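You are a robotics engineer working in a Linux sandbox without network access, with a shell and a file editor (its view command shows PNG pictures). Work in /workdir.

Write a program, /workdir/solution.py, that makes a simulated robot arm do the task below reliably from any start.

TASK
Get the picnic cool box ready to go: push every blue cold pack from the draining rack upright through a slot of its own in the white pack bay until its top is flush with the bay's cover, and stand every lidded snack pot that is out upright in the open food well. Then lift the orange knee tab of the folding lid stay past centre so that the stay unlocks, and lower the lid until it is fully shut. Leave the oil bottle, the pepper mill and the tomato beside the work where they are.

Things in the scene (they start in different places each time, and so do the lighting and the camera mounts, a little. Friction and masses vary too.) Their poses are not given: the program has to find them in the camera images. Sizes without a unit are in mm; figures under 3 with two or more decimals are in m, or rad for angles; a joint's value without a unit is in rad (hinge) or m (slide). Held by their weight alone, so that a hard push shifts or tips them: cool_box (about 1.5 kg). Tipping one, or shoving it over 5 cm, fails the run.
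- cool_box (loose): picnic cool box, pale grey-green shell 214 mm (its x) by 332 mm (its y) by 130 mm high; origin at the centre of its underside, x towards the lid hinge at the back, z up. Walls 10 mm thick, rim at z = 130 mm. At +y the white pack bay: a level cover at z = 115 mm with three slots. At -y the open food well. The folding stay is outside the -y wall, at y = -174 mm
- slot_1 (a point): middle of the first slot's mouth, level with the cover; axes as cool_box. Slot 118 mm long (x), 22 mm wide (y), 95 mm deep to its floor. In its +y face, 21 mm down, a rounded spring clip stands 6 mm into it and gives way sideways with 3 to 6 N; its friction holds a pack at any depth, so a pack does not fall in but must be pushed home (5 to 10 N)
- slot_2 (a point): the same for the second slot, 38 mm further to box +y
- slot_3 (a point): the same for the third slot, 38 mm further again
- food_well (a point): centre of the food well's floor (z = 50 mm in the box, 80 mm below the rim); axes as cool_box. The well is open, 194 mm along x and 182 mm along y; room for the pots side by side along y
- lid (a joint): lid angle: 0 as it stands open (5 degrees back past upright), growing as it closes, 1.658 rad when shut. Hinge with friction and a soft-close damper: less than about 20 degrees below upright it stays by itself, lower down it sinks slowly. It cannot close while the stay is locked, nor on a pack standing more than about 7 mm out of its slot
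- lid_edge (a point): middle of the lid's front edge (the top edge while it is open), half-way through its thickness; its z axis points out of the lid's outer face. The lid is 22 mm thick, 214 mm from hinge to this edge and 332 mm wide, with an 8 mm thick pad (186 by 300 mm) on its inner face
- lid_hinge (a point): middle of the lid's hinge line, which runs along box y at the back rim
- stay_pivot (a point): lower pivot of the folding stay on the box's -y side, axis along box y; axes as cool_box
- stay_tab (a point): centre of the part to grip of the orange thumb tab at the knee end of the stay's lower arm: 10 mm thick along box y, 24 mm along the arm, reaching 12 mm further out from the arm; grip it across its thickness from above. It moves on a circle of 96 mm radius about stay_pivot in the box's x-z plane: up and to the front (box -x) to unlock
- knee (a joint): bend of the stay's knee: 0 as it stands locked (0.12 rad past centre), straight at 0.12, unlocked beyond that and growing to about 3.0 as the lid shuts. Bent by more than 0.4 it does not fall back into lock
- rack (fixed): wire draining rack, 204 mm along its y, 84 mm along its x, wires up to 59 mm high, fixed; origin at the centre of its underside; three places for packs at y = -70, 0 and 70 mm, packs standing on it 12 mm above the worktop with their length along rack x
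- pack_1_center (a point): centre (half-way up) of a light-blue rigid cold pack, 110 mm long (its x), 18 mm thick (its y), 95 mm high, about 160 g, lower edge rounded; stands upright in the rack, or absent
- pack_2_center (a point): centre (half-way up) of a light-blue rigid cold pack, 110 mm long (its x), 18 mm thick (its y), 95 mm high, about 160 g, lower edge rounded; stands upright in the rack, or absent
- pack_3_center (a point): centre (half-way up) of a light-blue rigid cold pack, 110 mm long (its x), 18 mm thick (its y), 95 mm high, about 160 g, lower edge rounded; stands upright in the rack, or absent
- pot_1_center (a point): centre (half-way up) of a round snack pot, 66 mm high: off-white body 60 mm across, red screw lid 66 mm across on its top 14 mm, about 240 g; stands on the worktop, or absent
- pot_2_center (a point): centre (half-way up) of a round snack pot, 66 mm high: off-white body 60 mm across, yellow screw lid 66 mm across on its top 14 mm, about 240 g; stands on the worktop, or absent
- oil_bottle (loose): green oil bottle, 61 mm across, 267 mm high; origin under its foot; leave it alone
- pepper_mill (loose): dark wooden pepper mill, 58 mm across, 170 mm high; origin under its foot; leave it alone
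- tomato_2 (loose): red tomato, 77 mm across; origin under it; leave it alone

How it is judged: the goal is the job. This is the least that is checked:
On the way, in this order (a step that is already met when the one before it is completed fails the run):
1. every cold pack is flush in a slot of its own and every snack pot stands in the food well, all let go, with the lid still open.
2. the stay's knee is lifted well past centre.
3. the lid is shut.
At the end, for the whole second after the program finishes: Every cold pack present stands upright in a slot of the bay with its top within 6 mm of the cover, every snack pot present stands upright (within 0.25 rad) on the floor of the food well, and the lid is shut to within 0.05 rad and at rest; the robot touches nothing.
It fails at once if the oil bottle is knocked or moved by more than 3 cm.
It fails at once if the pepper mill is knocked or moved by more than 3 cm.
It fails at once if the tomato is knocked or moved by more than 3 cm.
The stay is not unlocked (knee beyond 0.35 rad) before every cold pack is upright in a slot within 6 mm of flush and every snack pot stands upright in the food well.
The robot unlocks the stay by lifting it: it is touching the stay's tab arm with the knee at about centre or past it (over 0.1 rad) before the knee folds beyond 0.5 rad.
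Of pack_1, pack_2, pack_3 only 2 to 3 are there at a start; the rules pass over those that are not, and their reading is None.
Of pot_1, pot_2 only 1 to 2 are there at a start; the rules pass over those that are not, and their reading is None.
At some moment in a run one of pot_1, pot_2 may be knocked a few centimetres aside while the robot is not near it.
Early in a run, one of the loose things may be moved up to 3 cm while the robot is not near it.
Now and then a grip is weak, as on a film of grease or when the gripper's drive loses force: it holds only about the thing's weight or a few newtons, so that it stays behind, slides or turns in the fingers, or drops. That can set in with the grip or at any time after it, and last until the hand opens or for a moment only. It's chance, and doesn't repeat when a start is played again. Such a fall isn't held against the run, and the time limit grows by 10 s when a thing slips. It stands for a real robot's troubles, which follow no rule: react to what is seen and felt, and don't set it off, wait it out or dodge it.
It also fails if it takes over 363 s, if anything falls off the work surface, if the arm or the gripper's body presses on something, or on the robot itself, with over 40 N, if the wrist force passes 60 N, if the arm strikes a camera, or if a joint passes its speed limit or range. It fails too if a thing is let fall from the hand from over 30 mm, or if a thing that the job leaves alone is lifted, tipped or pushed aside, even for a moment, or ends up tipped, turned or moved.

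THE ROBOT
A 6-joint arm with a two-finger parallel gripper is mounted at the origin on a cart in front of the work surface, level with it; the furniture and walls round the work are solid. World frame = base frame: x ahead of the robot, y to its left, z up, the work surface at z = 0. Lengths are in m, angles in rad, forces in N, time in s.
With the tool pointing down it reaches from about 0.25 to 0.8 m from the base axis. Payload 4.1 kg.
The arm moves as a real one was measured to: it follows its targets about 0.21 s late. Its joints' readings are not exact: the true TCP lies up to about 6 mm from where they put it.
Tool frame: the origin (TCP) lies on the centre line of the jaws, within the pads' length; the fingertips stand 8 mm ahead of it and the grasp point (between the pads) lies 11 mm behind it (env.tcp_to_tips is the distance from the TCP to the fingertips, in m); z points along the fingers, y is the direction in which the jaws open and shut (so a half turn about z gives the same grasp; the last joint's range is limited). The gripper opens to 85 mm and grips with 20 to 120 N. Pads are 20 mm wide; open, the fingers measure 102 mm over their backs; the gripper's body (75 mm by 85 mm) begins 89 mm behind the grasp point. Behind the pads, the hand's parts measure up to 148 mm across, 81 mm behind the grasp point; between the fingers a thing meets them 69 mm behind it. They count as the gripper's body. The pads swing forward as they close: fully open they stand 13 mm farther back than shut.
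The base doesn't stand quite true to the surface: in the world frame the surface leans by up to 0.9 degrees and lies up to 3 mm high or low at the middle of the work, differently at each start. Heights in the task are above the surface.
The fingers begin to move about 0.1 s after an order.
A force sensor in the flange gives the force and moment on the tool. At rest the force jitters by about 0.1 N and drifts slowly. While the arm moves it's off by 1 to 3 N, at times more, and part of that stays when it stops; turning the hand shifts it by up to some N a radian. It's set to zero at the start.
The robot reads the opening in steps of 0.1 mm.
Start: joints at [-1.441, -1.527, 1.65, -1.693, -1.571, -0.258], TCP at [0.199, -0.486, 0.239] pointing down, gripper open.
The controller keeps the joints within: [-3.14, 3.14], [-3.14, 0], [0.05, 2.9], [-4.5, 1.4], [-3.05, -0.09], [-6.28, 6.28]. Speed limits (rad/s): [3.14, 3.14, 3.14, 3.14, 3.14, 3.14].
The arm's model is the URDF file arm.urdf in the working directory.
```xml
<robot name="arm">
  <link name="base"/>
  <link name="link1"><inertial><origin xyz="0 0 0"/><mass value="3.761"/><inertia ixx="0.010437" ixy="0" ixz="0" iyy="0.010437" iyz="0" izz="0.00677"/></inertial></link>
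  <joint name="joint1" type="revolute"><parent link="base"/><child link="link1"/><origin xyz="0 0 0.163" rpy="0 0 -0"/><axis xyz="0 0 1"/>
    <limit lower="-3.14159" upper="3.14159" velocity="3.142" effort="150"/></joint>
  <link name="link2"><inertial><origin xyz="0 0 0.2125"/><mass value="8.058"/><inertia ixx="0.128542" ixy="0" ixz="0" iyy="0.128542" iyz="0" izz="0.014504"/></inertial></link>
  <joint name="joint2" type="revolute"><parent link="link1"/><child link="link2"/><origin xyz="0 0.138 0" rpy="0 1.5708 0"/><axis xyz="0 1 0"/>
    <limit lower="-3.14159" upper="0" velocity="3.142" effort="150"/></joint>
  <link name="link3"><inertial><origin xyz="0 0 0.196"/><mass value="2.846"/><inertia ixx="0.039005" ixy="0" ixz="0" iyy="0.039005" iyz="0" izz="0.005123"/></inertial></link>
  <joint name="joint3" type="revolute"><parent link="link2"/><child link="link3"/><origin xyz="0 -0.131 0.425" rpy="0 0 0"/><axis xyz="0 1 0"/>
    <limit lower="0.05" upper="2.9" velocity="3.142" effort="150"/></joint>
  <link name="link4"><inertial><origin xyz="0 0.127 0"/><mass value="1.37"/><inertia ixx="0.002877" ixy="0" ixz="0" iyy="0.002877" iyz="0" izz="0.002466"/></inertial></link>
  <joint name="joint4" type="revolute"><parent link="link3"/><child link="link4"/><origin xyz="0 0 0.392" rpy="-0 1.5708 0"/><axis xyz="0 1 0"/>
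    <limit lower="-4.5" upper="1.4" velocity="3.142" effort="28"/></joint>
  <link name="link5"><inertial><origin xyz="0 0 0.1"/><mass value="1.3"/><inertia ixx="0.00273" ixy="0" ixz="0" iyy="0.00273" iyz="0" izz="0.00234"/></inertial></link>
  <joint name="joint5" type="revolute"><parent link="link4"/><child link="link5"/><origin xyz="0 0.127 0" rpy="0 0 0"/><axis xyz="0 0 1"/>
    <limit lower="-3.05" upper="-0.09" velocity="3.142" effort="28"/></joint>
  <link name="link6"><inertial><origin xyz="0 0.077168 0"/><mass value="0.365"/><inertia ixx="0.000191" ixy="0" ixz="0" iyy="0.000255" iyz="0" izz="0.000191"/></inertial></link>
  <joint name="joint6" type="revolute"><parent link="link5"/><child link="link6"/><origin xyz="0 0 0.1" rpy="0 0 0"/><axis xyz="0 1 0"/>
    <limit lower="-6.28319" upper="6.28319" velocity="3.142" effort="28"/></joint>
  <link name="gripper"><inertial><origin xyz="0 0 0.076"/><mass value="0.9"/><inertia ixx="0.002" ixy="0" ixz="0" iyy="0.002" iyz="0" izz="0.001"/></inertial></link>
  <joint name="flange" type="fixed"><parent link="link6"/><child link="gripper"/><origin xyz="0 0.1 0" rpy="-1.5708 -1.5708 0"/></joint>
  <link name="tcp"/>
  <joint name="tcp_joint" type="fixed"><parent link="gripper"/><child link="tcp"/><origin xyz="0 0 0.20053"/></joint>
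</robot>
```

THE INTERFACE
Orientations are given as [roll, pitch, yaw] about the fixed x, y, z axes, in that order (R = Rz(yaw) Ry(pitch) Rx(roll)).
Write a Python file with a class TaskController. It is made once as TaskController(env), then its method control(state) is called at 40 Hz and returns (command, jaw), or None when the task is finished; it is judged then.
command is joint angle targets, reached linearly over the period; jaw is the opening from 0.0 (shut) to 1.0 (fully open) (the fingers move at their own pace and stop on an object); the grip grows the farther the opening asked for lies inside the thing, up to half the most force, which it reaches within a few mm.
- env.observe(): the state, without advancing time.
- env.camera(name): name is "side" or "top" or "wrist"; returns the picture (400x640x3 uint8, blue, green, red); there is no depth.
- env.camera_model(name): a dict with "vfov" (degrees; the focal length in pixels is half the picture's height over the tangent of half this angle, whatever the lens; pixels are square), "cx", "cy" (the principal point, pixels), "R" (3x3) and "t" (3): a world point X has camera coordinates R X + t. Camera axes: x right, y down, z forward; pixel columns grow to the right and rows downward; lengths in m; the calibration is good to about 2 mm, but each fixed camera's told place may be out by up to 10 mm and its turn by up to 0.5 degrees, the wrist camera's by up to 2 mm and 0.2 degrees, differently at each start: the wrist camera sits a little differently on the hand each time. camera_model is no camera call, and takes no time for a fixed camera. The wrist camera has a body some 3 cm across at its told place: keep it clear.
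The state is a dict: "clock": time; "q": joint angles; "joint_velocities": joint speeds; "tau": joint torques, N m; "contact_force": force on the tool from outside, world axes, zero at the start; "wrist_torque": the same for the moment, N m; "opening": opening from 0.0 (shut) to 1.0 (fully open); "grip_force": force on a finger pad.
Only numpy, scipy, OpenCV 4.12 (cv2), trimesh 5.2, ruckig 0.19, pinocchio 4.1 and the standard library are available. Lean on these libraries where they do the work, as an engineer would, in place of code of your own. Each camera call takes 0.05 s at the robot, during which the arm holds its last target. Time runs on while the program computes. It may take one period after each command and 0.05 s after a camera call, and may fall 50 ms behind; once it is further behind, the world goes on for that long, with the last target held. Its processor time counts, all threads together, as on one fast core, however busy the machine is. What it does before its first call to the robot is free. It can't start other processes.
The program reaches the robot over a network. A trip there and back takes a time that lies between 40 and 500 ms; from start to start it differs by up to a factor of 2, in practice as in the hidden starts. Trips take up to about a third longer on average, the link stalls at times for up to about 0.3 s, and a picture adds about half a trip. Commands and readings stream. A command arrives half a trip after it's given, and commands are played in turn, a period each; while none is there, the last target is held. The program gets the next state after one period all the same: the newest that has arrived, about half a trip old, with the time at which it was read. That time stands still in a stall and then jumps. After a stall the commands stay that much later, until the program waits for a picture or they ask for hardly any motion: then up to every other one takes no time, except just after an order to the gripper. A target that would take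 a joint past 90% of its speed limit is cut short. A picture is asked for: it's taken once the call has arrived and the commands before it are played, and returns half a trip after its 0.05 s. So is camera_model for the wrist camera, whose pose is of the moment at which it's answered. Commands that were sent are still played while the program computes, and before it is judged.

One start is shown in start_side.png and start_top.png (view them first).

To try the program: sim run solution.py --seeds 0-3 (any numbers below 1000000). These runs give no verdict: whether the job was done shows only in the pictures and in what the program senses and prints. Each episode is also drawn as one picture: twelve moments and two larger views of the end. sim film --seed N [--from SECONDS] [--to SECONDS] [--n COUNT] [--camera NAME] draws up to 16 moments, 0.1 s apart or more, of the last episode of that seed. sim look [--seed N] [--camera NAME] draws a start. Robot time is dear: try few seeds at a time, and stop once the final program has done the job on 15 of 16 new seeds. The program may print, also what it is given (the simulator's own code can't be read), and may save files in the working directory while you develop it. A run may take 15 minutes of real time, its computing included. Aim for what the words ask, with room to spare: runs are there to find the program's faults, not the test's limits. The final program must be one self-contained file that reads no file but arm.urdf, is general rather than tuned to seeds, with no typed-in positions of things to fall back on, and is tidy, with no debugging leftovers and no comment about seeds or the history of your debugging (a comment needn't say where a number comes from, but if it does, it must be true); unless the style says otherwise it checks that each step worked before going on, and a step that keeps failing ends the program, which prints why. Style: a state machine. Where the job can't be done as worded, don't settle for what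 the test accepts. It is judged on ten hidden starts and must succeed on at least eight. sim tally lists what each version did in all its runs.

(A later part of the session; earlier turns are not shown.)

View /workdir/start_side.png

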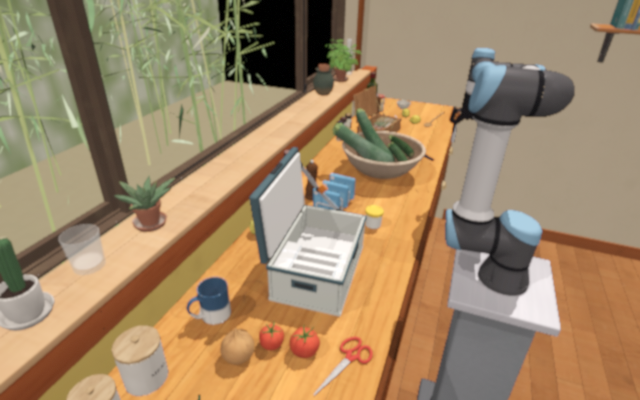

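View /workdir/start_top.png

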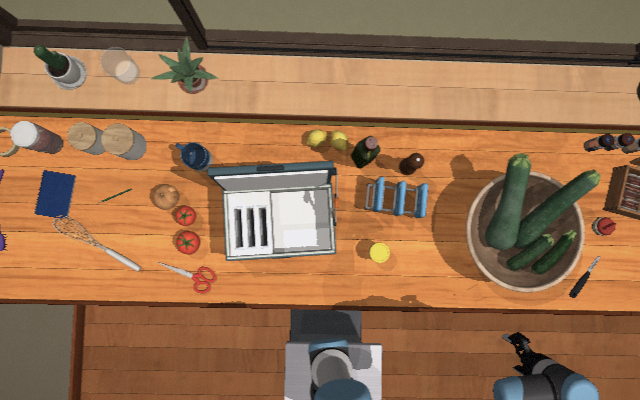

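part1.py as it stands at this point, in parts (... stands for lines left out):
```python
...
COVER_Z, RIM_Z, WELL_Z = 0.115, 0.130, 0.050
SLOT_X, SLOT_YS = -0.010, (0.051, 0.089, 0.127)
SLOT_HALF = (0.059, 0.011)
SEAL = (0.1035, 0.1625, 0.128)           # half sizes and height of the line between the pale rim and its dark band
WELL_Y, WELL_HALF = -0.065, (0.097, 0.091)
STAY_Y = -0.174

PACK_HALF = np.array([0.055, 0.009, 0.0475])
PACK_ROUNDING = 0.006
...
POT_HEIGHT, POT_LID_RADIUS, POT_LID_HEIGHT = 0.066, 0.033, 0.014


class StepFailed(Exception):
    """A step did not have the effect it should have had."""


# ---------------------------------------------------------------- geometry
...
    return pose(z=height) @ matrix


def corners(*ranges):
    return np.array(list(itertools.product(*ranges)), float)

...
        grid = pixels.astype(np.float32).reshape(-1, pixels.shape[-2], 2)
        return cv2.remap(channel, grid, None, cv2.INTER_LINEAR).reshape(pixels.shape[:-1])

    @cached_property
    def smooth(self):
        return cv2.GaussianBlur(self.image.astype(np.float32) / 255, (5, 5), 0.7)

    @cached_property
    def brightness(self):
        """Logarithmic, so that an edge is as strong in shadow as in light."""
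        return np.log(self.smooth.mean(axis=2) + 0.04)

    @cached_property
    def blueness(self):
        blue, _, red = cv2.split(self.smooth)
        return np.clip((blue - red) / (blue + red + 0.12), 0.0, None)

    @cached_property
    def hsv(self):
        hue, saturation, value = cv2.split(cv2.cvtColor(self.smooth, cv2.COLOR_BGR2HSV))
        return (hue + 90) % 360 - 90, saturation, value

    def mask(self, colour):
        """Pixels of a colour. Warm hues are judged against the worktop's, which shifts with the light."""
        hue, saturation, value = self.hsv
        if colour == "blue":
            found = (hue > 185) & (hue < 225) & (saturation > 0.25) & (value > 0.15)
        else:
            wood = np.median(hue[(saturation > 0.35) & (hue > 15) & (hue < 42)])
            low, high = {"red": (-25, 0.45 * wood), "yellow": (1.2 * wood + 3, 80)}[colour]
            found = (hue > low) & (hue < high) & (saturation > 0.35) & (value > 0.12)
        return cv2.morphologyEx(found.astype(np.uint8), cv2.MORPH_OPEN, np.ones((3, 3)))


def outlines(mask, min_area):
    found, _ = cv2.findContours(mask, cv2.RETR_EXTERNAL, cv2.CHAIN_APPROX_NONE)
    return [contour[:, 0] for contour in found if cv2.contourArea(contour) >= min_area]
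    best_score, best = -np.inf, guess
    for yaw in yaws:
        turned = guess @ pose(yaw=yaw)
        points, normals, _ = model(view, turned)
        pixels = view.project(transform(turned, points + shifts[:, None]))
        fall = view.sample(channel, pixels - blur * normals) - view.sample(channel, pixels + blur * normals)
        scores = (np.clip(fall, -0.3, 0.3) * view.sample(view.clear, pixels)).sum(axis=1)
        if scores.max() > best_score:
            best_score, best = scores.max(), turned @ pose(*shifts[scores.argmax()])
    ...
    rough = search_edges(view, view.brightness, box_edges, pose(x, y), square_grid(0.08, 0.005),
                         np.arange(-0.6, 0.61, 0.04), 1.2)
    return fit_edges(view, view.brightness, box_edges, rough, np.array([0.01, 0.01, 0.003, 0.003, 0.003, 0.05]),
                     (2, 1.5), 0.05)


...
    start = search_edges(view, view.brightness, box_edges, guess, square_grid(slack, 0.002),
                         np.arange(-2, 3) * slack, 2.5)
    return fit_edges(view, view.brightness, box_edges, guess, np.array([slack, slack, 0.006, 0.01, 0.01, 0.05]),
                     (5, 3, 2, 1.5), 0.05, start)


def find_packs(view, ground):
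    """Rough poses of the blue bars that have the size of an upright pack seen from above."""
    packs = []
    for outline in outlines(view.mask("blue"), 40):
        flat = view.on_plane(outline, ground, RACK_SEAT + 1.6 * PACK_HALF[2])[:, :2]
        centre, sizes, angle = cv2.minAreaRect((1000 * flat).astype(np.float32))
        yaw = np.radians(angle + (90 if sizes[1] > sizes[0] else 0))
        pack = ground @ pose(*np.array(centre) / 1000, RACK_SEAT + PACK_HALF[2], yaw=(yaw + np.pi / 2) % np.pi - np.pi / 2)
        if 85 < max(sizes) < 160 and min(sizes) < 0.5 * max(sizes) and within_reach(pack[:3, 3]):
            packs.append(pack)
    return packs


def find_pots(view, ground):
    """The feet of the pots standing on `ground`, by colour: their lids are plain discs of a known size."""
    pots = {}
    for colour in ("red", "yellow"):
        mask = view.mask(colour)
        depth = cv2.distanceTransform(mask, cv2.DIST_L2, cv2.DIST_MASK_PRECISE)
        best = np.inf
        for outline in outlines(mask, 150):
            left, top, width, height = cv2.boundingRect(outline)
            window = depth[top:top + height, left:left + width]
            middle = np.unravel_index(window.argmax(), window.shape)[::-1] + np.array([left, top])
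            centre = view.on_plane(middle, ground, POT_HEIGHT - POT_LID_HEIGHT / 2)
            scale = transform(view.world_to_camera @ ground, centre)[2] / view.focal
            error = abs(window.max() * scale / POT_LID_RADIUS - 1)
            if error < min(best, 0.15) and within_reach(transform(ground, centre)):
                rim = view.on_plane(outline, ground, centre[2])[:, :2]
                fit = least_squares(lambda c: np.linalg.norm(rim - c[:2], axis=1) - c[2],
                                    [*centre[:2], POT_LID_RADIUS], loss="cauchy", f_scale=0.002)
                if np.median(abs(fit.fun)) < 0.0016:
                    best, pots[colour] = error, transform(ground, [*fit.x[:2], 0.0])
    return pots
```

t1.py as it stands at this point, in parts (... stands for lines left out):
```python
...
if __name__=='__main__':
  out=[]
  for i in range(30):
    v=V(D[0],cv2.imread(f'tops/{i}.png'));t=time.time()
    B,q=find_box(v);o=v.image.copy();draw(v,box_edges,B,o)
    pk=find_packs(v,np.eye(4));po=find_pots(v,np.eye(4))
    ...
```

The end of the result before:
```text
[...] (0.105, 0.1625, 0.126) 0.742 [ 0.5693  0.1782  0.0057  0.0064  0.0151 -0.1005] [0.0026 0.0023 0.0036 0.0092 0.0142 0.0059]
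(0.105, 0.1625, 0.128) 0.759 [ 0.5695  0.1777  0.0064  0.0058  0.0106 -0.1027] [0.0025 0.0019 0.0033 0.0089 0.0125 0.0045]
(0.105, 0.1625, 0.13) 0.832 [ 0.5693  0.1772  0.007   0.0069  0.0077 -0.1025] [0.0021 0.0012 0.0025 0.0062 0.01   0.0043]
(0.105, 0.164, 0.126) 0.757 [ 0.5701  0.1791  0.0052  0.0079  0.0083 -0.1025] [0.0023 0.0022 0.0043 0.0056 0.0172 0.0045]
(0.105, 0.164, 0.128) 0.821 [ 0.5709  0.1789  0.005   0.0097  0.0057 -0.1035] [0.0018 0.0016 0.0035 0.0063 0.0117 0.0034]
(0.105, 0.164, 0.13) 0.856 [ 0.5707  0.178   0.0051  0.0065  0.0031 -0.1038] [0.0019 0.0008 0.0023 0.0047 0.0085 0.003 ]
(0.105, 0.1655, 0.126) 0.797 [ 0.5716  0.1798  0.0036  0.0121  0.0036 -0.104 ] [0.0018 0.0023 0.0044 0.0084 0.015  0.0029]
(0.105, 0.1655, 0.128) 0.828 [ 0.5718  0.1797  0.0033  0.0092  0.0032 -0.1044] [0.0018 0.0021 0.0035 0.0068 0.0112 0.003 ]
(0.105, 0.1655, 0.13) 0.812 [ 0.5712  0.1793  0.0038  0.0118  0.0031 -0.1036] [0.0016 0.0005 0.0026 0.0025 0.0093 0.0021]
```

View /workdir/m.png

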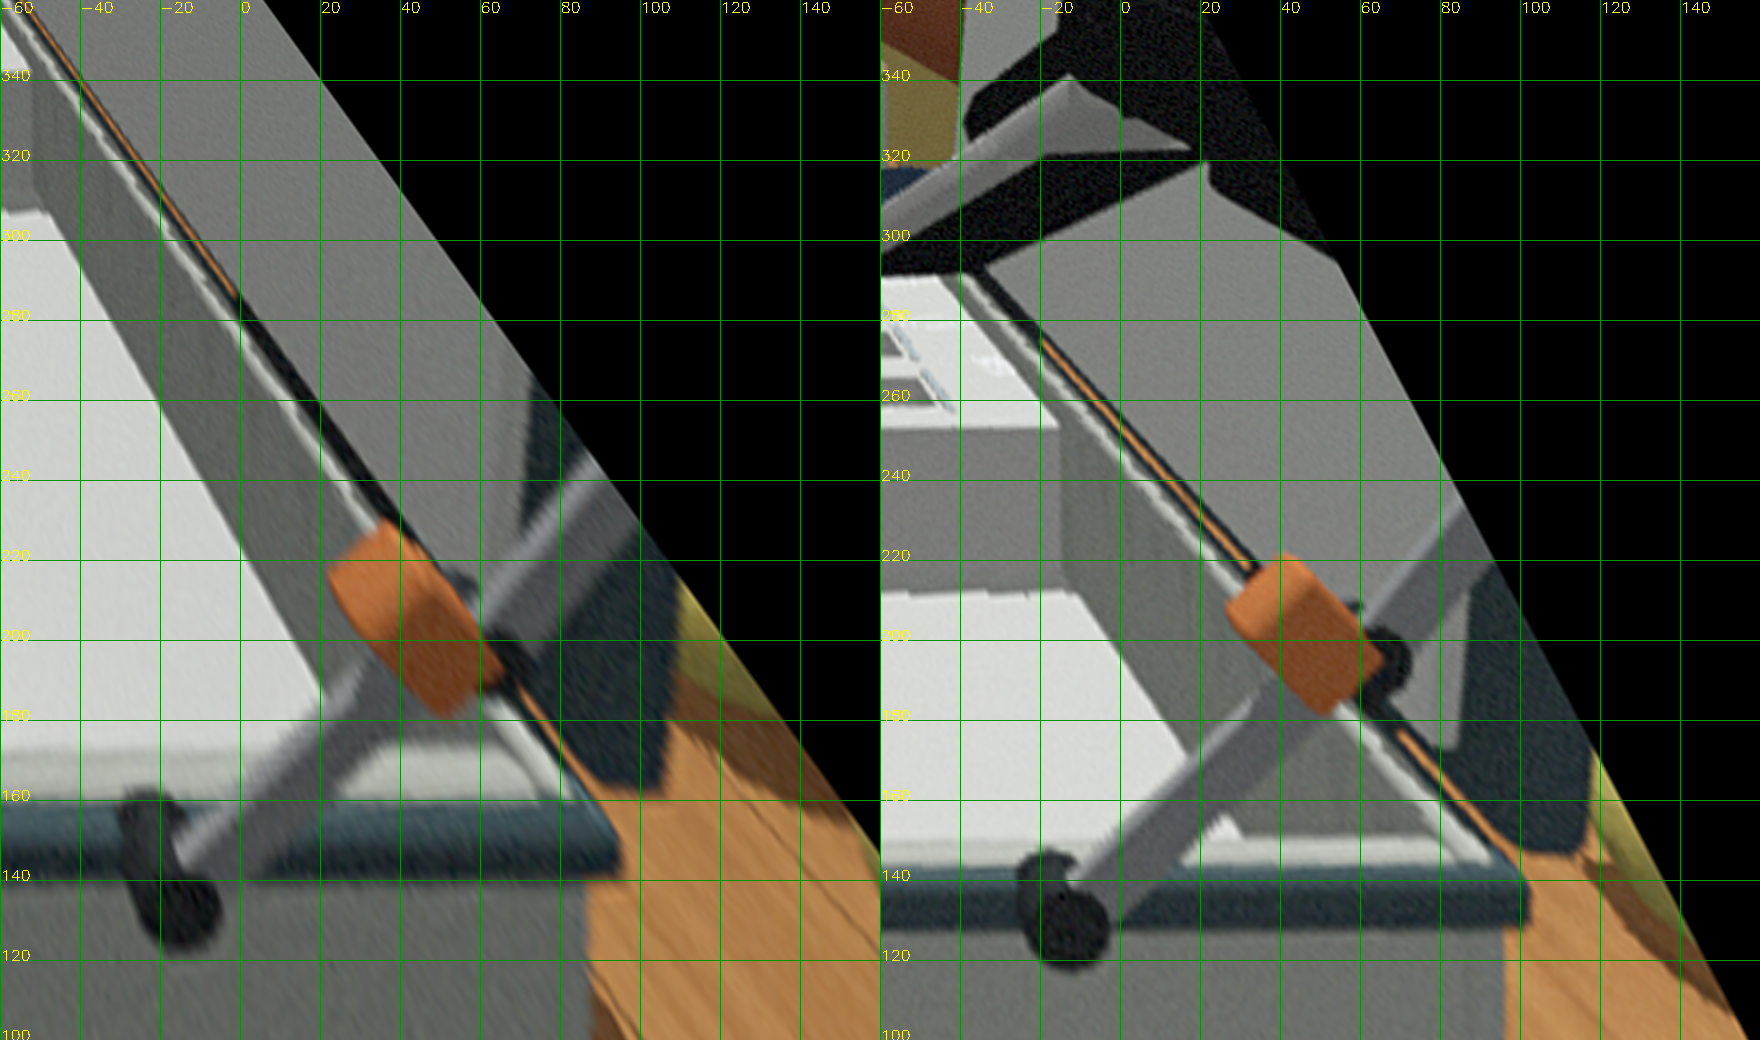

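```bash
cd /workdir; python - <<'E'
s=open('part1.py').read()
s=s.replace("SEAL = (0.1035, 0.1625, 0.128) ","SEAL = (0.1030, 0.1635, 0.131) ")
s=s.replace("STAY_Y = -0.174\n","""STAY_PIVOT = (-0.012, -0.174, 0.123)
TAB_RADIUS, TAB_THICKNESS = 0.096, 0.010
TAB_LOCKED = 0.93                        # elevation of the tab, seen from the pivot, while the stay is locked
HINGE = (0.107, 0.0, RIM_Z)
LID_THICKNESS, LID_SHUT = 0.022, 1.658
""")
a=s.index("    @cached_property\n    def brightness"); b=s.index("    @cached_property\n    def blueness")
s=s[:a]+'''    @cached_property
    def brightness(self):
        return cv2.cvtColor(self.smooth, cv2.COLOR_BGR2GRAY)

'''+s[b:]
a=s.index("    def mask(self"); b=s.index("def outlines")
s=s[:a]+'''    @cached_property
    def wood_hue(self):
        hue, saturation, _ = self.hsv
        return np.median(hue[(saturation > 0.35) & (hue > 15) & (hue < 42)])

    def mask(self, colour, margin=1.0):
        """Pixels of a colour; a larger margin is stricter. Warm hues are judged against the worktop's."""
        hue, saturation, value = self.hsv
        if colour == "blue":
            low, high, pale = 185, 225, 0.22 * margin
        elif colour == "red":
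            low, high, pale = -25, 0.45 * self.wood_hue / margin, 0.35
        elif colour == "yellow":
            low, high, pale = self.wood_hue * (1 + 0.35 * margin), 80, 0.35
        else:
            low, high, pale = 8, 38, 0.45
        found = (hue > low) & (hue < high) & (saturation > pale) & (value > 0.12)
        return cv2.morphologyEx(found.astype(np.uint8), cv2.MORPH_OPEN, np.ones((3, 3)))

    def match(self, mask, cloud):
        """Pixels of the cloud's visible silhouette that are in the mask, and those that are not."""
        inside = mask[self.silhouette(cloud) & (self.clear > 0)]
        hits = np.count_nonzero(inside)
        return hits, inside.size - hits


'''+s[b:]
s=s.replace('''        points, normals, _ = model(view, turned)
        pixels = view.project(transform(turned, points + shifts[:, None]))
        fall = view.sample(channel, pixels - blur * normals) - view.sample(channel, pixels + blur * normals)
        scores = (np.clip(fall, -0.3, 0.3)''','''        points, normals, _ = (part[::2] for part in model(view, turned))
        moved = (points + shifts[:, None]).reshape(-1, 3)
        pixels = view.project(transform(turned, moved)).reshape(len(shifts), -1, 2)
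        inner, outer = view.sample(channel, pixels - blur * normals), view.sample(channel, pixels + blur * normals)
        scores = (np.clip((inner - outer) / (inner + outer + 0.1), -0.15, 0.15)''')
s=s.replace("(2, 1.5), 0.05)","(2, 1.5), 0.025)").replace("(5, 3, 2, 1.5), 0.05, start)","(5, 3, 2, 1.5), 0.025, start)")
a=s.index("def find_packs")
s=s[:a]+'''def find_packs(view, ground):
    """Rough poses of the blue bars that have the size of an upright pack seen from above."""
    packs = []
    for margin in (1.2, 0.9, 0.55):
        for outline in outlines(view.mask("blue", margin), 40):
            flat = view.on_plane(outline, ground, RACK_SEAT + 1.6 * PACK_HALF[2])[:, :2]
            centre, sizes, angle = cv2.minAreaRect((1000 * flat).astype(np.float32))
            yaw = (np.radians(angle + (90 if sizes[1] > sizes[0] else 0)) + np.pi / 2) % np.pi - np.pi / 2
            pack = ground @ pose(*np.array(centre) / 1000, RACK_SEAT + PACK_HALF[2], yaw=yaw)
            fresh = all(distance(pack, other) > 0.04 for other in packs)
            if fresh and 90 < max(sizes) < 160 and min(sizes) < 0.5 * max(sizes) and within_reach(pack[:3, 3]):
                packs.append(pack)
    return packs


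def fit_pack(view, guess, spread, reaches, start=None):
    return fit_edges(view, view.blueness, pack_edges, guess, np.array(spread), reaches, 0.03, start)


def pack_height(view, box, slot_y):
    """How far a pack stands out of a slot, or None if the slot is empty."""
    blue, best_score, best = view.mask("blue"), 0, None
    for height in np.arange(0.0, 0.092, 0.002):
        cloud = PACK_CLOUD + (SLOT_X, slot_y, COVER_Z + height - PACK_HALF[2])
        cloud[:, 2] = np.maximum(cloud[:, 2], COVER_Z - 0.003)
        hits, misses = view.match(blue, transform(box, cloud))
        if hits - misses > best_score and hits > 2 * misses:
            best_score, best = hits - misses, height
    return best


def find_pot(view, ground, colour):
    """The foot of the pot standing on `ground` whose lid, a plain disc of known size, has this colour."""
    best_error, best = 1.0, None
    for margin in (0.75, 1.0, 1.4, 1.8):
        mask = view.mask(colour, margin)
        depth = cv2.distanceTransform(mask, cv2.DIST_L2, cv2.DIST_MASK_PRECISE)
        for outline in outlines(mask, 150):
            left, top, width, height = cv2.boundingRect(outline)
            window = depth[top:top + height, left:left + width]
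            middle = np.unravel_index(window.argmax(), window.shape)[::-1] + np.array([left, top])
            centre = view.on_plane(middle, ground, POT_HEIGHT - POT_LID_HEIGHT / 2)
            pixel = transform(view.world_to_camera @ ground, centre)[2] / view.focal
            size_error = abs(window.max() * pixel / POT_LID_RADIUS - 1) / 0.16
            if size_error < 1 and within_reach(transform(ground, centre)):
                rim = view.on_plane(outline, ground, centre[2])[:, :2]
                fit = least_squares(lambda c: np.linalg.norm(rim - c[:2], axis=1) - c[2],
                                    [*centre[:2], POT_LID_RADIUS], loss="cauchy", f_scale=0.002)
                error = max(size_error, np.median(abs(fit.fun)) / 0.0018)
                if error < best_error:
                    best_error, best = error, transform(ground, [*fit.x[:2], 0.0])
    return best


def tab_frame(box, elevation):
    """At the stay's pivot, with x pointing at the tab."""
    return box @ pose(*STAY_PIVOT, pitch=-elevation)


def find_tab(view, box):
    """The elevation of the orange tab on its circle, or None."""
    orange = view.mask("orange")
    block = corners((TAB_RADIUS - 0.012, TAB_RADIUS + 0.010), (-0.005, 0.005), (-0.016, 0.008))
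    elevations = TAB_LOCKED + np.arange(-0.15, 1.3, 0.015)
    hits, misses = np.array([view.match(orange, transform(tab_frame(box, e), block)) for e in elevations]).T
    shares = hits / np.maximum(hits + misses, 50)
    return elevations[shares > shares.max() - 0.03].mean() if shares.max() > 0.55 else None
'''
s=s.replace('''def corners(''','''def distance(one, other):
    return np.linalg.norm(one[:3, 3] - other[:3, 3])


def corners(''')
open('part1.py','w').write(s)
E
cat > part2.py <<'E'


# ---------------------------------------------------------------- the robot

class Robot:
    """Motions, grips and pictures. Methods that take time are generators which yield once a period."""

    def __init__(self, env):
        self.env = env
        self.model = pin.buildModelFromUrdf("arm.urdf")
        self.data = self.model.createData()
        self.tcp = self.model.getFrameId("tcp")
        self.state = env.observe()
        self.q = np.array(self.state["q"])
        self.jaw = 1.0
        self.cameras = {name: env.camera_model(name) for name in ("top", "wrist")}
        self.tool_to_camera = self.extrinsics("wrist") @ self.forward(self.q)

    def extrinsics(self, name):
        camera = self.cameras[name]
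        return pin.SE3(np.array(camera["R"]), np.array(camera["t"])).homogeneous

    def forward(self, q):
        pin.framesForwardKinematics(self.model, self.data, np.asarray(q))
        return self.data.oMf[self.tcp].homogeneous

    def inverse(self, goal, q):
        for _ in range(30):
            error = pin.log6(pin.SE3(np.linalg.inv(self.forward(q)) @ goal)).vector
            if np.linalg.norm(error) < 1e-6:
                if np.all((q > self.model.lowerPositionLimit + 0.03) & (q < self.model.upperPositionLimit - 0.03)):
                    return q
                break
            q = q + np.linalg.solve(pin.computeFrameJacobian(self.model, self.data, q, self.tcp), error)
        raise StepFailed(f"the point {goal[:3, 3].round(3)} is out of reach")

    @property
    def target(self):
        return self.forward(self.q)

    @property
    def measured(self):
        return self.forward(self.state["q"])

    @property
    def width(self):
        return self.state["opening"] * JAW_SPAN

    def tips(self, width):
        """How far the fingertips stand ahead of the TCP at this opening."""
        return self.env.tcp_to_tips - TIP_RETREAT * (width / JAW_SPAN) ** 2.5

    def plan(self, poses, speed):
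        """Joint targets along straight legs through the poses, smoothed so that speeds change gently."""
        poses = np.array([self.target, *poses])
        start = Rotation.from_matrix(poses[0, :3, :3])
        knots = np.column_stack([poses[:, :3, 3], (start.inv() * Rotation.from_matrix(poses[:, :3, :3])).as_rotvec()])
        legs = np.diff(knots, axis=0)
        durations = np.maximum(np.linalg.norm(legs[:, :3], axis=1) / speed, np.linalg.norm(legs[:, 3:], axis=1) / TURN_SPEED)
        times = np.r_[0, np.cumsum(durations + 1e-6)]
        ramp = 2 * int(1 + 2.5 * np.sqrt(speed / 0.1)) + 1
        clock = np.arange(-ramp * PERIOD, times[-1] + (ramp + 1) * PERIOD, PERIOD)
        samples = np.column_stack([np.interp(clock, times, column) for column in knots.T])
        for _ in range(2):
            samples = uniform_filter1d(samples, ramp, axis=0, mode="nearest")
        path, goal = [self.q], np.eye(4)
        for sample in samples:
            goal[:3, :3], goal[:3, 3] = poses[0, :3, :3] @ pin.exp3(sample[3:]), sample[:3]
            path.append(self.inverse(goal, path[-1]))
        if abs(np.diff(path, axis=0)).max() > MAX_JOINT_SPEED * PERIOD:
            raise StepFailed("the path would turn a joint too fast")
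        return path

    def move(self, *poses, speed=0.25, limit=None, lead=np.inf):
        """Move through the poses and come to rest. Returns False if stopped by a force of `limit`.

        Readings are late, so a move into contact may get no further than `lead` ahead of them.
        """
        baseline = np.array(self.state["contact_force"])

        def blocked():
            return limit is not None and np.linalg.norm(self.state["contact_force"] - baseline) > limit

        for q in self.plan(poses, speed):
            deadline = self.state["clock"] + 3.0
            while distance(self.forward(q), self.measured) > lead and self.state["clock"] < deadline and not blocked():
                yield
            if blocked() or self.state["clock"] >= deadline:
                yield from self.yield_to_contact()
                return False
            self.q = q
            yield
        yield from self.settle()
        return not blocked()

    def yield_to_contact(self):
        """Take the target back to where the arm was when it felt the contact."""
        for self.q in np.linspace(self.q, self.state["q"], 5)[1:]:
            yield
        yield from self.pause(0.6)

    def settle(self):
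        deadline = self.state["clock"] + 1.6
        while self.state["clock"] < deadline and (abs(self.state["q"] - self.q).max() > 4e-4
                                                  or abs(self.state["joint_velocities"]).max() > 0.015):
            yield

    def pause(self, seconds):
        end = self.state["clock"] + seconds
        while self.state["clock"] < end:
            yield

    def set_jaws(self, width):
        """Order an opening and wait until the fingers are there or have stopped on something."""
        self.jaw = width / JAW_SPAN
        first = last = self.width
        began = still_since = self.state["clock"]
        while abs(self.width - width) > 0.0008:
            yield
            now = self.state["clock"]
            if abs(self.width - last) > 0.00025:
                last, still_since = self.width, now
            if now - still_since > 0.3 and (abs(last - first) > 0.001 or now - began > 2.0):
                return

    def look_from_top(self):
        return View(self.env.camera("top"), self.cameras["top"], self.extrinsics("top"))

    def look(self):
        """A wrist picture of the arm at rest, with the fingers masked out."""
        image, tool = self.env.camera("wrist"), self.measured
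        inner, tip = self.width / 2, self.tips(self.width)
        finger = [corners((-0.0115, 0.0115), (inner - 0.0015, inner + 0.010), (tip + 0.001, tip - 0.070)),
                  corners((-0.016, 0.016), (inner + 0.004, inner + 0.018), (tip - 0.050, tip - 0.080)),
                  corners((-0.021, 0.021), (max(inner - 0.025, 0.0), 0.080), (tip - 0.085, tip - 0.110))]
        hidden = [transform(tool, part * (1, side, 1)) for part in finger for side in (-1, 1)]
        return View(image, self.cameras["wrist"], self.tool_to_camera @ np.linalg.inv(tool), hidden)


# ---------------------------------------------------------------- the task

class TaskController:
    """A state machine: each state is a generator that runs the robot and returns the next state."""

    def __init__(self, env):
        self.robot = Robot(env)
        self.box = None                  # latest pose of the cool box
        self.rack_places = []            # rough poses of the packs still to be fetched
        self.pack_count = 0
        self.pots = {}                   # colour: where the pot's foot was last seen outside the box
        self.stowed = {}                 # colour: foot of the pot in the box's frame
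        self.slot_y = None               # the slot being worked on
        self.pack_out = None             # how far the pack in that slot stands out
        self.colour = None               # the pot being worked on
        self.held = None                 # pose of the carried thing in the tool's frame
        self.tab = None                  # elevation of the stay's tab
        self.attempts = Counter()
        self.machine = self.run()

    def control(self, state):
        self.robot.state = state
        try:
            next(self.machine)
        except StopIteration:
            return None
        return self.robot.q, self.robot.jaw

    def run(self):
        # state: where to go on from when it fails
        fallbacks = {
            self.survey: self.survey,
            self.inspect: self.inspect,
            self.pick_pack: self.inspect,
            self.carry_pack: self.inspect,
            self.insert_pack: self.insert_pack,
            self.regrip_pack: self.inspect,
            self.press_pack: self.inspect,
            self.pick_pot: self.pick_pot,
            self.place_pot: self.inspect,
            self.inspect_stay: self.inspect_stay,
            self.lift_tab: self.inspect_stay,
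            self.lower_lid: self.lower_lid,
        }
        state = self.survey
        while state is not None:
            try:
                state = yield from state()
            except StepFailed as failure:
                self.attempts[state] += 1
                print(f"{self.robot.state['clock']:.1f} s, {state.__name__}: {failure}")
                if self.attempts[state] >= MAX_FAILURES:
                    print(f"Giving up: {state.__name__} keeps failing.")
                    return
                state = fallbacks[state]
        print("The cool box is packed and shut.")

    # ---- shared motions and measurements

    @property
    def ground(self):
        """The worktop: level, at the height of the box's underside."""
        return pose(z=self.box[2, 3])

    def side_of_stay(self, tool):
        return np.sign(local(self.box, tool[:3, 3])[1] - STAY_PIVOT[1])

    def travel(self, goal, height=TRAVEL_Z, then=(), speed=0.3):
        """Go up, across and down to the goal, passing in front of the stay."""
        here = self.robot.target
        height += self.box[2, 3]
        route = [raised(end, max(0.0, height - end[2, 3])) for end in (here, goal)]
        side = self.side_of_stay(here)
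        if side != self.side_of_stay(goal):
            height = max(end[2, 3] for end in route) - self.box[2, 3]
            for offset in (0.05 * side, -0.05 * side):
                gate = route[-1].copy()
                gate[:3, 3] = transform(self.box, (GATE_X, STAY_PIVOT[1] + offset, height))
                route.insert(-1, gate)
        yield from self.robot.move(*route, goal, *then, speed=speed)

    def track_box(self, view, slack):
        box, quality = refine_box(view, self.box, slack)
        if quality < 0.45:
            raise StepFailed("the box's edges are not where they should be")
        self.box = box

    def track_held_pack(self, view):
        """Measure the pack in the fingers, where it may have slid or turned."""
        tool = self.robot.measured
        guess = tool @ self.held
        spread = (0.004, 0.002, 0.003, 0.004, 0.015, 0.004)
        pack, quality = fit_pack(view, guess, spread, (6, 3, 2))
        if quality < 0.75:
            blue = view.mask("blue")
            trials = [tool @ pose(x, 0, z, pitch=pitch) @ self.held for x, z, pitch in
                      corners(np.arange(-0.012, 0.013, 0.006), np.arange(-0.04, 0.04, 0.005), np.arange(-0.5, 0.51, 0.1))]
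            best = max(trials, key=lambda trial: np.subtract(*view.match(blue, transform(trial, PACK_CLOUD))))
            moved = fit_pack(view, best, (0.01, 0.002, 0.01, 0.004, 0.1, 0.004), (10, 6, 3, 2))
            pack, quality = max((pack, quality), moved, key=lambda fit: fit[1])
        if quality < 0.5:
            raise StepFailed("the pack cannot be made out in the fingers")
        self.held = np.linalg.inv(tool) @ pack

    def holds(self, width):
        return abs(self.robot.width - width) < max(0.004, 0.13 * width)

    def over_slot(self, height):
        """The tool's pose that has the held pack upright, its lower edge this far above the slot's mouth."""
        return self.box @ pose(SLOT_X, self.slot_y, COVER_Z + PACK_HALF[2] + height) @ np.linalg.inv(self.held)

    # ---- states

    def survey(self):
        yield from self.robot.pause(0.2)
        view = self.robot.look_from_top()
        self.box, quality = find_box(view)
        if quality < 0.5:
            raise StepFailed("no cool box in the top view")
        packs = [pack for pack in find_packs(view, self.ground) if abs(local(self.box, pack[:3, 3])[1]) > 0.2]
        self.rack_places = sorted(packs, key=lambda pack: distance(pack, self.box))
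        self.pack_count = len(packs)
        feet = {colour: find_pot(view, self.ground, colour) for colour in POT_COLOURS}
        self.pots = {colour: foot for colour, foot in feet.items() if foot is not None}
        if not 2 <= self.pack_count <= len(SLOT_YS) or not self.pots:
            raise StepFailed(f"{self.pack_count} packs and {len(self.pots)} pots in the top view")
        return self.inspect

    def inspect(self):
        """Look into the box and choose what to do next."""
        yield from self.travel(self.box @ hand(0.025, 0.075, TRAVEL_Z))
        yield from self.robot.set_jaws(JAW_SPAN)
        view = self.robot.look()
        self.track_box(view, 0.036)
        heights = {y: pack_height(view, self.box, y) for y in SLOT_YS}
        for y, height in heights.items():
            if height is not None and height > FLUSH_AS_SEEN:
                self.slot_y, self.pack_out = y, height
                return self.press_pack if height < MAX_PRESS_HEIGHT else self.regrip_pack
        free = [y for y, height in heights.items() if height is None]
        if len(SLOT_YS) - len(free) < self.pack_count:
            self.slot_y = free[0]
            return self.pick_pack
        self.stowed = {}
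        for colour in self.pots:
            foot = find_pot(view, self.box @ pose(z=WELL_Z), colour)
            if foot is not None and np.all(abs(local(self.box, foot)[:2] - (0, WELL_Y)) < WELL_HALF):
                self.stowed[colour] = local(self.box, foot)
        waiting = [colour for colour in self.pots if colour not in self.stowed]
        if waiting:
            self.colour = min(waiting, key=lambda colour: np.linalg.norm(self.pots[colour] - self.box[:3, 3]))
            return self.pick_pot
        return self.inspect_stay

    def pick_pack(self):
        robot = self.robot
        if not self.rack_places:
            raise StepFailed("a pack is neither in the rack nor in a slot")
        pack = self.rack_places[0]
        for _ in range(3):
            yield from self.travel(level(pack) @ hand(0.03, -0.014, 0.15), TRAVEL_Z if self.side_of_stay(robot.target) > 0 else 0.2)
            view, expected = robot.look(), pack
            seen = [found for found in find_packs(view, self.ground) if distance(found, expected) < 0.05]
            if not seen:
                self.rack_places.pop(0)
                raise StepFailed("the pack is no longer at its place in the rack")
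            rough = min(seen, key=lambda found: distance(found, expected))
            pack, quality = fit_pack(view, rough, (0.015, 0.01, 0.004, 0.03, 0.01, 0.08), (12, 8, 4, 2))
            if quality > 0.6 and distance(pack, expected) < 0.015:
                break
        else:
            raise StepFailed("no clear view of the pack")
        self.rack_places[0] = pack
        grasp = level(pack @ pose(z=PACK_HALF[2] - PACK_GRIP_DEPTH / 2)) @ hand(0, 0, robot.tips(PACK_WIDTH) - PACK_GRIP_DEPTH / 2)
        robot.jaw = PACK_OPENING / JAW_SPAN
        yield from robot.move(raised(grasp, PACK_GRIP_DEPTH + 0.015))
        yield from robot.set_jaws(PACK_OPENING)
        if not (yield from robot.move(grasp, speed=0.06, limit=12)):
            raise StepFailed("the fingers met something on the way down")
        yield from robot.set_jaws(0.0)
        if not self.holds(PACK_WIDTH):
            yield from robot.set_jaws(PACK_OPENING)
            raise StepFailed("the fingers did not close on a pack")
        self.held = np.linalg.inv(hand(0, 0, robot.tips(PACK_WIDTH) + PACK_HALF[2] - PACK_GRIP_DEPTH))
        return self.carry_pack

    def carry_pack(self):
        robot = self.robot
        hover = self.over_slot(CARRY_Z - COVER_Z)
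        yield from robot.move(raised(robot.target, hover[2, 3] - robot.target[2, 3]), speed=0.2)
        if not self.holds(PACK_WIDTH):
            yield from robot.set_jaws(JAW_SPAN)
            raise StepFailed("the pack stayed behind")
        self.track_held_pack(robot.look())
        yield from self.travel(self.over_slot(CARRY_Z - COVER_Z), 0.0)
        self.rack_places.pop(0)
        return self.insert_pack

    def insert_pack(self):
        robot = self.robot
        for _ in range(3):
            if not self.holds(PACK_WIDTH):
                print("The pack has slipped out of the fingers.")
                return self.inspect
            view = robot.look()
            self.track_held_pack(view)
            view.clear[view.silhouette(transform(robot.measured @ self.held, 1.06 * PACK_CLOUD))] = 0
            self.track_box(view, 0.004)
            if distance(robot.target, self.over_slot(0.012)) < 0.005:
                break
            yield from robot.move(self.over_slot(0.012), speed=0.1)
        yield from robot.move(self.over_slot(0.004), speed=0.05)
        depth = local(self.box, self.over_slot(0.0)[:3, 3])[2] - robot.tips(PACK_WIDTH) - COVER_Z - 0.007
        entered = yield from robot.move(self.over_slot(-0.008), speed=0.008, limit=10, lead=FEEL_LEAD)
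        if not entered:
            yield from robot.move(self.over_slot(0.012), speed=0.05)
            raise StepFailed("the pack caught on the slot's mouth")
        yield from robot.move(self.over_slot(-depth), speed=0.025, limit=28, lead=0.010)
        yield from robot.set_jaws(SLOT_OPENING)
        return self.inspect

    def regrip_pack(self):
        """Take hold of a pack that stands too high to be pushed safely from above, and move it deeper."""
        robot = self.robot
        self.count_try(("regrip", self.slot_y), "the pack does not go past the clip")

        def tips_at(height):
            return self.box @ hand(SLOT_X, self.slot_y, COVER_Z + height + robot.tips(PACK_WIDTH))

        yield from robot.set_jaws(SLOT_OPENING + 0.006)
        yield from robot.move(tips_at(self.pack_out + 0.02))
        if (yield from robot.move(tips_at(self.pack_out - 0.025), speed=0.03, limit=12, lead=0.010)):
            yield from robot.set_jaws(0.0)
            yield from robot.move(tips_at(0.02), speed=0.02, limit=25, lead=0.006)
            yield from robot.set_jaws(SLOT_OPENING)
        return self.inspect

    def press_pack(self):
        robot = self.robot
        self.count_try(("press", self.slot_y), "the pack does not stay flush")

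        def tips_at(height):
            return self.box @ hand(SLOT_X, self.slot_y, COVER_Z + height + robot.tips(0.0))

        robot.jaw = 0.0
        yield from robot.move(tips_at(self.pack_out + 0.03), tips_at(self.pack_out + 0.012))
        yield from robot.set_jaws(0.0)
        baseline = np.array(robot.state["contact_force"])
        if (yield from robot.move(tips_at(0.006), speed=0.03, limit=25, lead=0.012)):
            yield from robot.move(tips_at(-0.008), speed=0.006, limit=22, lead=FEEL_LEAD, baseline=baseline)
        height = local(self.box, robot.measured[:3, 3])[2] - robot.tips(0.0) - COVER_Z
        if height > 0.005:
            raise StepFailed(f"the pack stopped {1000 * height:.0f} mm above the cover")
        return self.inspect

    def count_try(self, what, complaint):
        self.attempts[what] += 1
        if self.attempts[what] > MAX_FAILURES:
            raise StepFailed(complaint)

    def pick_pot(self):
        robot = self.robot
        self.count_try(("pot", self.colour), f"the {self.colour} pot does not get into the well")
        heading = coordinates(self.box)[5]
        yield from self.travel(pose(*self.pots[self.colour]) @ hand(0.05, -0.014, 0.19))
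        yield from robot.set_jaws(JAW_SPAN)
        foot = find_pot(robot.look(), self.ground, self.colour)
        if foot is None:
            raise StepFailed(f"the {self.colour} pot is not standing where it was")
        self.pots[self.colour] = foot
        grasp = pose(*foot) @ hand(0, 0, POT_GRIP_Z + robot.tips(POT_WIDTH), yaw=heading)
        yield from robot.move(raised(grasp, POT_HEIGHT))
        robot.look()
        if not (yield from robot.move(grasp, speed=0.06, limit=12)):
            raise StepFailed("the fingers met something on the way down")
        yield from robot.set_jaws(0.0)
        if not self.holds(POT_WIDTH):
            yield from robot.set_jaws(JAW_SPAN)
            raise StepFailed("the fingers did not close on the pot")
        robot.look()
        self.held = np.linalg.inv(hand(0, 0, POT_GRIP_Z + robot.tips(POT_WIDTH)))
        return self.place_pot

    def place_pot(self):
        robot = self.robot
        x = max(POT_PLACES, key=lambda x: min([abs(x - foot[0]) for foot in self.stowed.values()], default=x))

        def foot_at(height):
            return self.box @ pose(x, WELL_Y, height) @ np.linalg.inv(self.held)

        yield from self.travel(foot_at(CARRY_Z), foot_at(CARRY_Z)[2, 3] - self.box[2, 3], speed=0.22)
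        robot.look()
        if not self.holds(POT_WIDTH):
            raise StepFailed("the pot slipped out of the fingers")
        yield from robot.move(foot_at(WELL_Z + 0.012), speed=0.08)
        robot.look()
        yield from robot.move(foot_at(WELL_Z - 0.012), speed=0.008, limit=6, lead=FEEL_LEAD)
        yield from robot.set_jaws(JAW_SPAN)
        return self.inspect

    def inspect_stay(self):
        robot = self.robot
        yield from self.travel(self.box @ hand(0.02, STAY_PIVOT[1] - 0.11, TRAVEL_Z + 0.02), TRAVEL_Z + 0.02)
        yield from robot.set_jaws(JAW_SPAN)
        view = robot.look()
        self.track_box(view, 0.008)
        self.tab = find_tab(view, self.box)
        if self.tab is None:
            raise StepFailed("the orange tab cannot be seen")
        return self.lower_lid if self.tab > TAB_LOCKED + TAB_UNLOCKED else self.lift_tab

    def lift_tab(self):
        robot = self.robot
        self.count_try("tab", "the stay does not stay unlocked")

        def at_tab(elevation, back=0.0):
            return (tab_frame(self.box, elevation) @ pose(TAB_RADIUS, pitch=TAB_LOCKED - TAB_LEAN)
                    @ hand(0, 0, robot.tips(TAB_THICKNESS) - TAB_GRIP_DEPTH + back))

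        robot.jaw = TAB_OPENING / JAW_SPAN
        yield from robot.move(raised(at_tab(self.tab, 0.06), 0.02), at_tab(self.tab, 0.035))
        yield from robot.set_jaws(TAB_OPENING)
        robot.look()
        lifted = False
        if (yield from robot.move(at_tab(self.tab), speed=0.04, limit=12)):
            yield from robot.set_jaws(0.0)
            robot.look()
            if self.holds(TAB_THICKNESS):
                arc = [at_tab(e) for e in np.linspace(self.tab, TAB_LOCKED + TAB_LIFT, 10)[1:]]
                lifted = (yield from robot.move(*arc, speed=0.02, limit=35, lead=0.008)) and self.holds(TAB_THICKNESS)
                robot.look()
            yield from robot.set_jaws(TAB_OPENING)
        yield from robot.move(robot.target @ pose(z=-0.06), speed=0.1)
        if not lifted:
            raise StepFailed("the tab did not come along")
        return self.inspect_stay

    def lower_lid(self):
        robot = self.robot

        def on_lid(angle, gap=0.0, radius=LID_PUSH_RADIUS):
            """Shut fingertips on the lid's outer face."""
            lid = self.box @ pose(*HINGE, pitch=LID_SHUT - angle)
            tips = local(self.box, transform(lid, (-radius, LID_PUSH_Y, LID_THICKNESS + gap)))
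            lean = np.interp(angle, (0.5, 1.3), (LID_PUSH_LEAN, 0.0))
            return self.box @ hand(*tips, pitch=-lean) @ pose(z=-robot.tips(0.0))

        robot.jaw = 0.0
        behind = on_lid(0.1, 0.022)
        above = raised(behind, 0.06)
        yield from robot.move(raised(robot.target, above[2, 3] - robot.target[2, 3]), above)
        yield from robot.set_jaws(0.0)
        if not (yield from robot.move(behind, speed=0.05, limit=12)):
            yield from robot.move(above)
            raise StepFailed("the fingers met the lid's edge")
        baseline = np.array(robot.state["contact_force"])
        arc = [on_lid(angle, 0.010 * np.cos(angle)) for angle in np.linspace(0.15, LID_SHUT - 0.07, 20)]
        if (yield from robot.move(*arc, speed=0.05, limit=20, lead=0.03)):
            yield from robot.move(on_lid(LID_SHUT, -0.008), speed=0.008, limit=12, lead=FEEL_LEAD, baseline=baseline)
        gap = local(self.box, robot.measured[:3, 3])[2] - robot.tips(0.0) - RIM_Z - LID_THICKNESS
        print('gap', gap)
        yield from robot.move(raised(robot.target, 0.08), speed=0.15)
        if gap > 0.005:
            raise StepFailed(f"the lid stopped {1000 * gap:.0f} mm short")
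        return None
E
python - <<'E'
s=open('/workdir/part1.py').read()
s=s.replace('''

class StepFailed''','''PACK_WIDTH, POT_WIDTH = 2 * PACK_HALF[1], 2 * POT_LID_RADIUS
POT_COLOURS = ("red", "yellow")

# Motion. Heights are above the worktop and places are in the box's frame.
TURN_SPEED, MAX_JOINT_SPEED = 0.9, 2.4
FEEL_LEAD = 0.0012                       # how far the target may run ahead of the readings when feeling for contact
TRAVEL_Z = 0.26                          # of the empty hand
CARRY_Z = 0.170                          # of a carried thing's underside
GATE_X = -0.080                          # where the hand passes in front of the stay
PACK_GRIP_DEPTH = 0.038
PACK_OPENING, SLOT_OPENING, TAB_OPENING = 0.044, 0.030, 0.030
FLUSH_AS_SEEN = 0.005
MAX_PRESS_HEIGHT = 0.062                 # a pack standing higher is not yet guided by the slot
POT_GRIP_Z = 0.020                       # of the fingertips above the pot's foot
POT_PLACES = (0.038, -0.048)
TAB_LEAN, TAB_GRIP_DEPTH = 0.2, 0.008
TAB_LIFT, TAB_UNLOCKED = 0.6, 0.45       # turn of the stay's lower arm that is ordered, and that is enough
LID_PUSH_RADIUS, LID_PUSH_Y, LID_PUSH_LEAN = 0.188, -0.06, 0.3
MAX_FAILURES = 4


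class StepFailed''',1).replace('0.014\nPACK_WIDTH','0.014\nPACK_WIDTH')
s=s.replace('''def distance(''','''def level(matrix):
    """The same place and heading, standing upright."""
    return pose(*matrix[:3, 3], yaw=coordinates(matrix)[5])


def distance(''')
open('/workdir/part1.py','w').write(s)
s=open('/workdir/part2.py').read()
s=s.replace("limit=None, lead=np.inf):","limit=None, lead=np.inf, baseline=None):").replace('''        baseline = np.array(self.state["contact_force"])

        def blocked''','''        if baseline is None:
            baseline = np.array(self.state["contact_force"])

        def blocked''')
open('/workdir/part2.py','w').write(s)
E
cat part1.py part2.py > solution.py
cat > dev_tail.py <<'E'


# ======== development logging
import pickle, os, sys, functools, inspect as _insp, traceback
np.set_printoptions(precision=4, suppress=True, linewidth=200)
_S = dict(shots=[], log=[], marks=[]); _R = [None]
def _now(): return _R[0].robot.state['clock'] if _R[0] else 0
def _wrapview(name):
    f = getattr(Robot, name)
    def g(self):
        v = f(self); c = _R[0]
        _S['shots'].append(dict(im=v.image, focal=v.focal, pr=v.principal, W=v.world_to_camera, clear=v.clear.copy(), t=_now(), who=sys._getframe(1).f_code.co_name, box=c.box, held=c.held, tool=self.measured, width=self.width, fits=[]))
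        return v
    setattr(Robot, name, g)
_wrapview('look'); _wrapview('look_from_top')
_fe = fit_edges
def fit_edges(view, ch, model, *a):
    T, q = _fe(view, ch, model, *a); _S['shots'][-1]['fits'].append((model.__name__, T, q))
    who = _S['shots'][-1]['who']
    rel = np.linalg.inv(_R[0].robot.measured @ hand(0,0,0)) @ T if model is pack_edges and who != 'pick_pack' else T
    c = coordinates(rel)
    if VERB: print(f'   #{len(_S["shots"])-1} {who} {model.__name__} {(c[:3]*1e3).round(1)} {c[3:].round(3)} q={q:.2f}')
    return T, q
def _wrapf(name):
    f = globals()[name]
    def g(*a):
        r = f(*a)
        if VERB: print('   ', name, a[-1] if name != 'find_tab' else '', r)
        return r
    globals()[name] = g
for n in ('find_pot', 'find_tab'): _wrapf(n)
_mv = Robot.move
def _move(self, *p, **k):
    t0 = _now(); f0 = np.array(k.get('baseline', self.state['contact_force'])); i0 = len(_S['log'])
    r = yield from _mv(self, *p, **k)
    F = np.array(_S['log'][i0:])[:, 13:16] - f0; j = np.linalg.norm(F, axis=1).argmax()
    if (k.get('limit') and VERB) or np.linalg.norm(F[j]) > 12: print(f'    move {t0:.1f}-{_now():.1f} lim {k.get("limit")} ok={r} peak {F[j].round(1)} at box {(1e3*local(_R[0].box, self.measured[:3,3])).round(1)} w={1e3*self.width:.1f}')
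    return r
Robot.move = _move
_TC = TaskController
def _wrapstate(n):
    f = getattr(_TC, n)
    @functools.wraps(f)
    def g(self):
        _S['marks'].append((n, _now()))
        if VERB: print(f'{_now():.1f} {n}', (self.slot_y, self.pack_out) if n in ('press_pack', 'regrip_pack') else '')
        return (yield from f(self))
    setattr(_TC, n, g)
for n, f in list(vars(_TC).items()):
    if _insp.isgeneratorfunction(f) and n != 'run' and f.__code__.co_argcount == 1: _wrapstate(n)
class TaskController(_TC):
    def __init__(self, env): super().__init__(env); _R[0] = self
    def control(self, st):
        r = self.robot
        _S['log'].append(np.r_[st['clock'], r.q, st['q'], st['contact_force'], st['opening'], st['grip_force'], r.jaw, st['wrist_torque']])
        try: out = super().control(st)
        except Exception: traceback.print_exc(file=sys.stdout); out = None
        if out is None:
            n = f'd/r_{int(1e4*r.cameras["top"]["vfov"])%100000}.pkl'; _S['log'] = np.array(_S['log']); pickle.dump(_S, open(n, 'wb')); print('saved', n)
        return out
E
cat > mk.sh <<'E'
#!/bin/bash
(cat solution.py; echo "VERB=${1:-1}"; cat dev_tail.py) > dev.py
E
chmod +x mk.sh; ./mk.sh
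cat > t3.py <<'E'
from solution import *
import pickle,time,glob
from t1 import D
def V(s,im=None):
    W=np.eye(4);W[:3,:3]=s['cm']['R'];W[:3,3]=s['cm']['t'];return View(s['im'] if im is None else im,s['cm'],W)
for i in range(30):
    v=V(D[0],cv2.imread(f'tops/{i}.png'));t=time.time()
    B,q=find_box(v);pk=[p for p in find_packs(v,np.eye(4)) if abs(local(B,p[:3,3])[1])>.2]
    print(i,coordinates(B)[[0,1,5]],round(q,2),len(pk),[c for c in POT_COLOURS if find_pot(v,np.eye(4),c) is not None],round(time.time()-t,2))
B,q=find_box(V(D[0]))
for i in (4,5,10,11):
    v=V(D[i]);B2,q=refine_box(v,B,.03);print(coordinates(B2),q,find_tab(v,B2))
    if i>9:
        print(v.on_plane(np.array({11:[578,658],10:[0,0]}[i])/2.5,B2,-.180,1))
for i in (2,3):
    v=V(D[i])
    for p in find_packs(v,pose(z=.005)):
        T,q=fit_pack(v,p,(0.015, 0.01, 0.004, 0.03, 0.01, 0.08), (12, 8, 4, 2));print(coordinates(p),coordinates(T),q)
    print([find_pot(v,pose(z=.005),c) for c in POT_COLOURS])
E
python t3.py
```

```text
0 [ 0.5713  0.1798 -0.1231] 1.0 2 ['red', 'yellow'] 1.56
1 [0.5905 0.2379 0.1293] 1.0 3 ['red'] 1.23
2 [ 0.5729  0.1904 -0.065 ] 1.0 2 ['red', 'yellow'] 1.09
3 [0.5692 0.1821 0.0313] 0.99 3 ['red', 'yellow'] 1.09
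4 [ 0.5633  0.2145 -0.0728] 0.98 3 ['red', 'yellow'] 1.11
5 [ 0.5816  0.2176 -0.0315] 1.0 3 ['red', 'yellow'] 1.08
6 [ 0.5891  0.2002 -0.0516] 1.0 3 ['red', 'yellow'] 1.07
7 [ 0.5906  0.2503 -0.0486] 0.98 3 ['yellow'] 1.06
8 [0.5581 0.234  0.0965] 1.0 2 ['red', 'yellow'] 1.07
9 [0.5929 0.1752 0.0544] 1.0 3 ['red', 'yellow'] 1.04
10 [ 0.5951  0.209  -0.0537] 0.99 2 ['red', 'yellow'] 1.07
11 [ 0.5396  0.2012 -0.1244] 1.0 3 ['red', 'yellow'] 1.09
12 [ 0.5711  0.2328 -0.1018] 1.0 2 ['red', 'yellow'] 1.12
13 [ 0.6027  0.2136 -0.0392] 1.0 3 ['red', 'yellow'] 0.97
14 [0.5656 0.1958 0.1108] 1.0 3 ['red', 'yellow'] 0.95
15 [ 0.5814  0.214  -0.1023] 0.99 2 ['red', 'yellow'] 0.67
16 [ 0.5847  0.1905 -0.032 ] 1.0 3 ['yellow'] 0.7
17 [ 0.5992  0.1854 -0.0159] 0.99 2 ['red'] 0.98
18 [ 0.5694  0.2008 -0.0899] 1.0 3 ['red', 'yellow'] 1.06
19 [ 0.5676  0.2265 -0.0818] 1.0 3 ['red', 'yellow'] 1.01
20 [0.5669 0.2146 0.0282] 0.8 2 ['red', 'yellow'] 0.76
21 [ 0.5696  0.2207 -0.121 ] 0.99 2 ['red', 'yellow'] 0.54
22 [0.5547 0.1827 0.0219] 0.98 3 ['red', 'yellow'] 0.56
23 [ 0.5937  0.2306 -0.1173] 1.0 2 ['red'] 0.52
24 [0.5813 0.1872 0.0013] 1.0 3 ['yellow'] 0.56
25 [ 0.5724  0.1925 -0.0452] 1.0 2 ['yellow'] 0.53
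26 [0.5678 0.1942 0.0552] 1.0 2 ['red'] 0.53
27 [ 0.5993  0.2088 -0.0613] 0.99 3 ['red', 'yellow'] 0.66
28 [ 0.5849  0.2452 -0.0879] 1.0 3 ['red'] 0.86
29 [ 0.5427  0.1997 -0.0566] 1.0 2 ['red', 'yellow'] 0.62
[ 0.5664  0.1758  0.0062  0.0035 -0.0021 -0.1036] 0.995575221238938 0.834375
[ 0.568   0.177   0.007   0.0053 -0.0029 -0.105 ] 0.9957983193277311 1.7993478260869555
[ 0.569   0.174   0.0059  0.0051 -0.0078 -0.1069] 0.9495798319327731 0.9299999999999999
[ 0.4468 -0.18    4.4373]
[ 0.569   0.1732  0.0053  0.005  -0.0115 -0.1093] 0.9747899159663865 0.9524999999999999
[-0.0156 -0.18    0.1381]
[ 0.6298 -0.2491  0.0645  0.     -0.      0.0049] [ 0.6445 -0.2533  0.0591 -0.0277  0.003   0.0598] 0.6941176470588235
[ 0.617  -0.1817  0.0645  0.     -0.      0.0512] [ 0.6317 -0.1842  0.0594 -0.0337 -0.0018  0.062 ] 0.8928571428571429
[array([ 0.4551, -0.3152,  0.005 ]), array([ 0.4506, -0.1724,  0.005 ])]
[ 0.6048 -0.2487  0.0645  0.      0.     -0.0194] [ 0.6253 -0.253   0.0649 -0.0373 -0.0012  0.0753] 0.5795454545454546
[ 0.5994 -0.1823  0.0645  0.     -0.      0.0406] [ 0.6297 -0.1837  0.065  -0.0345 -0.0029  0.0549] 0.8170731707317073
[array([ 0.4549, -0.3151,  0.005 ]), array([ 0.4503, -0.1725,  0.005 ])]
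```

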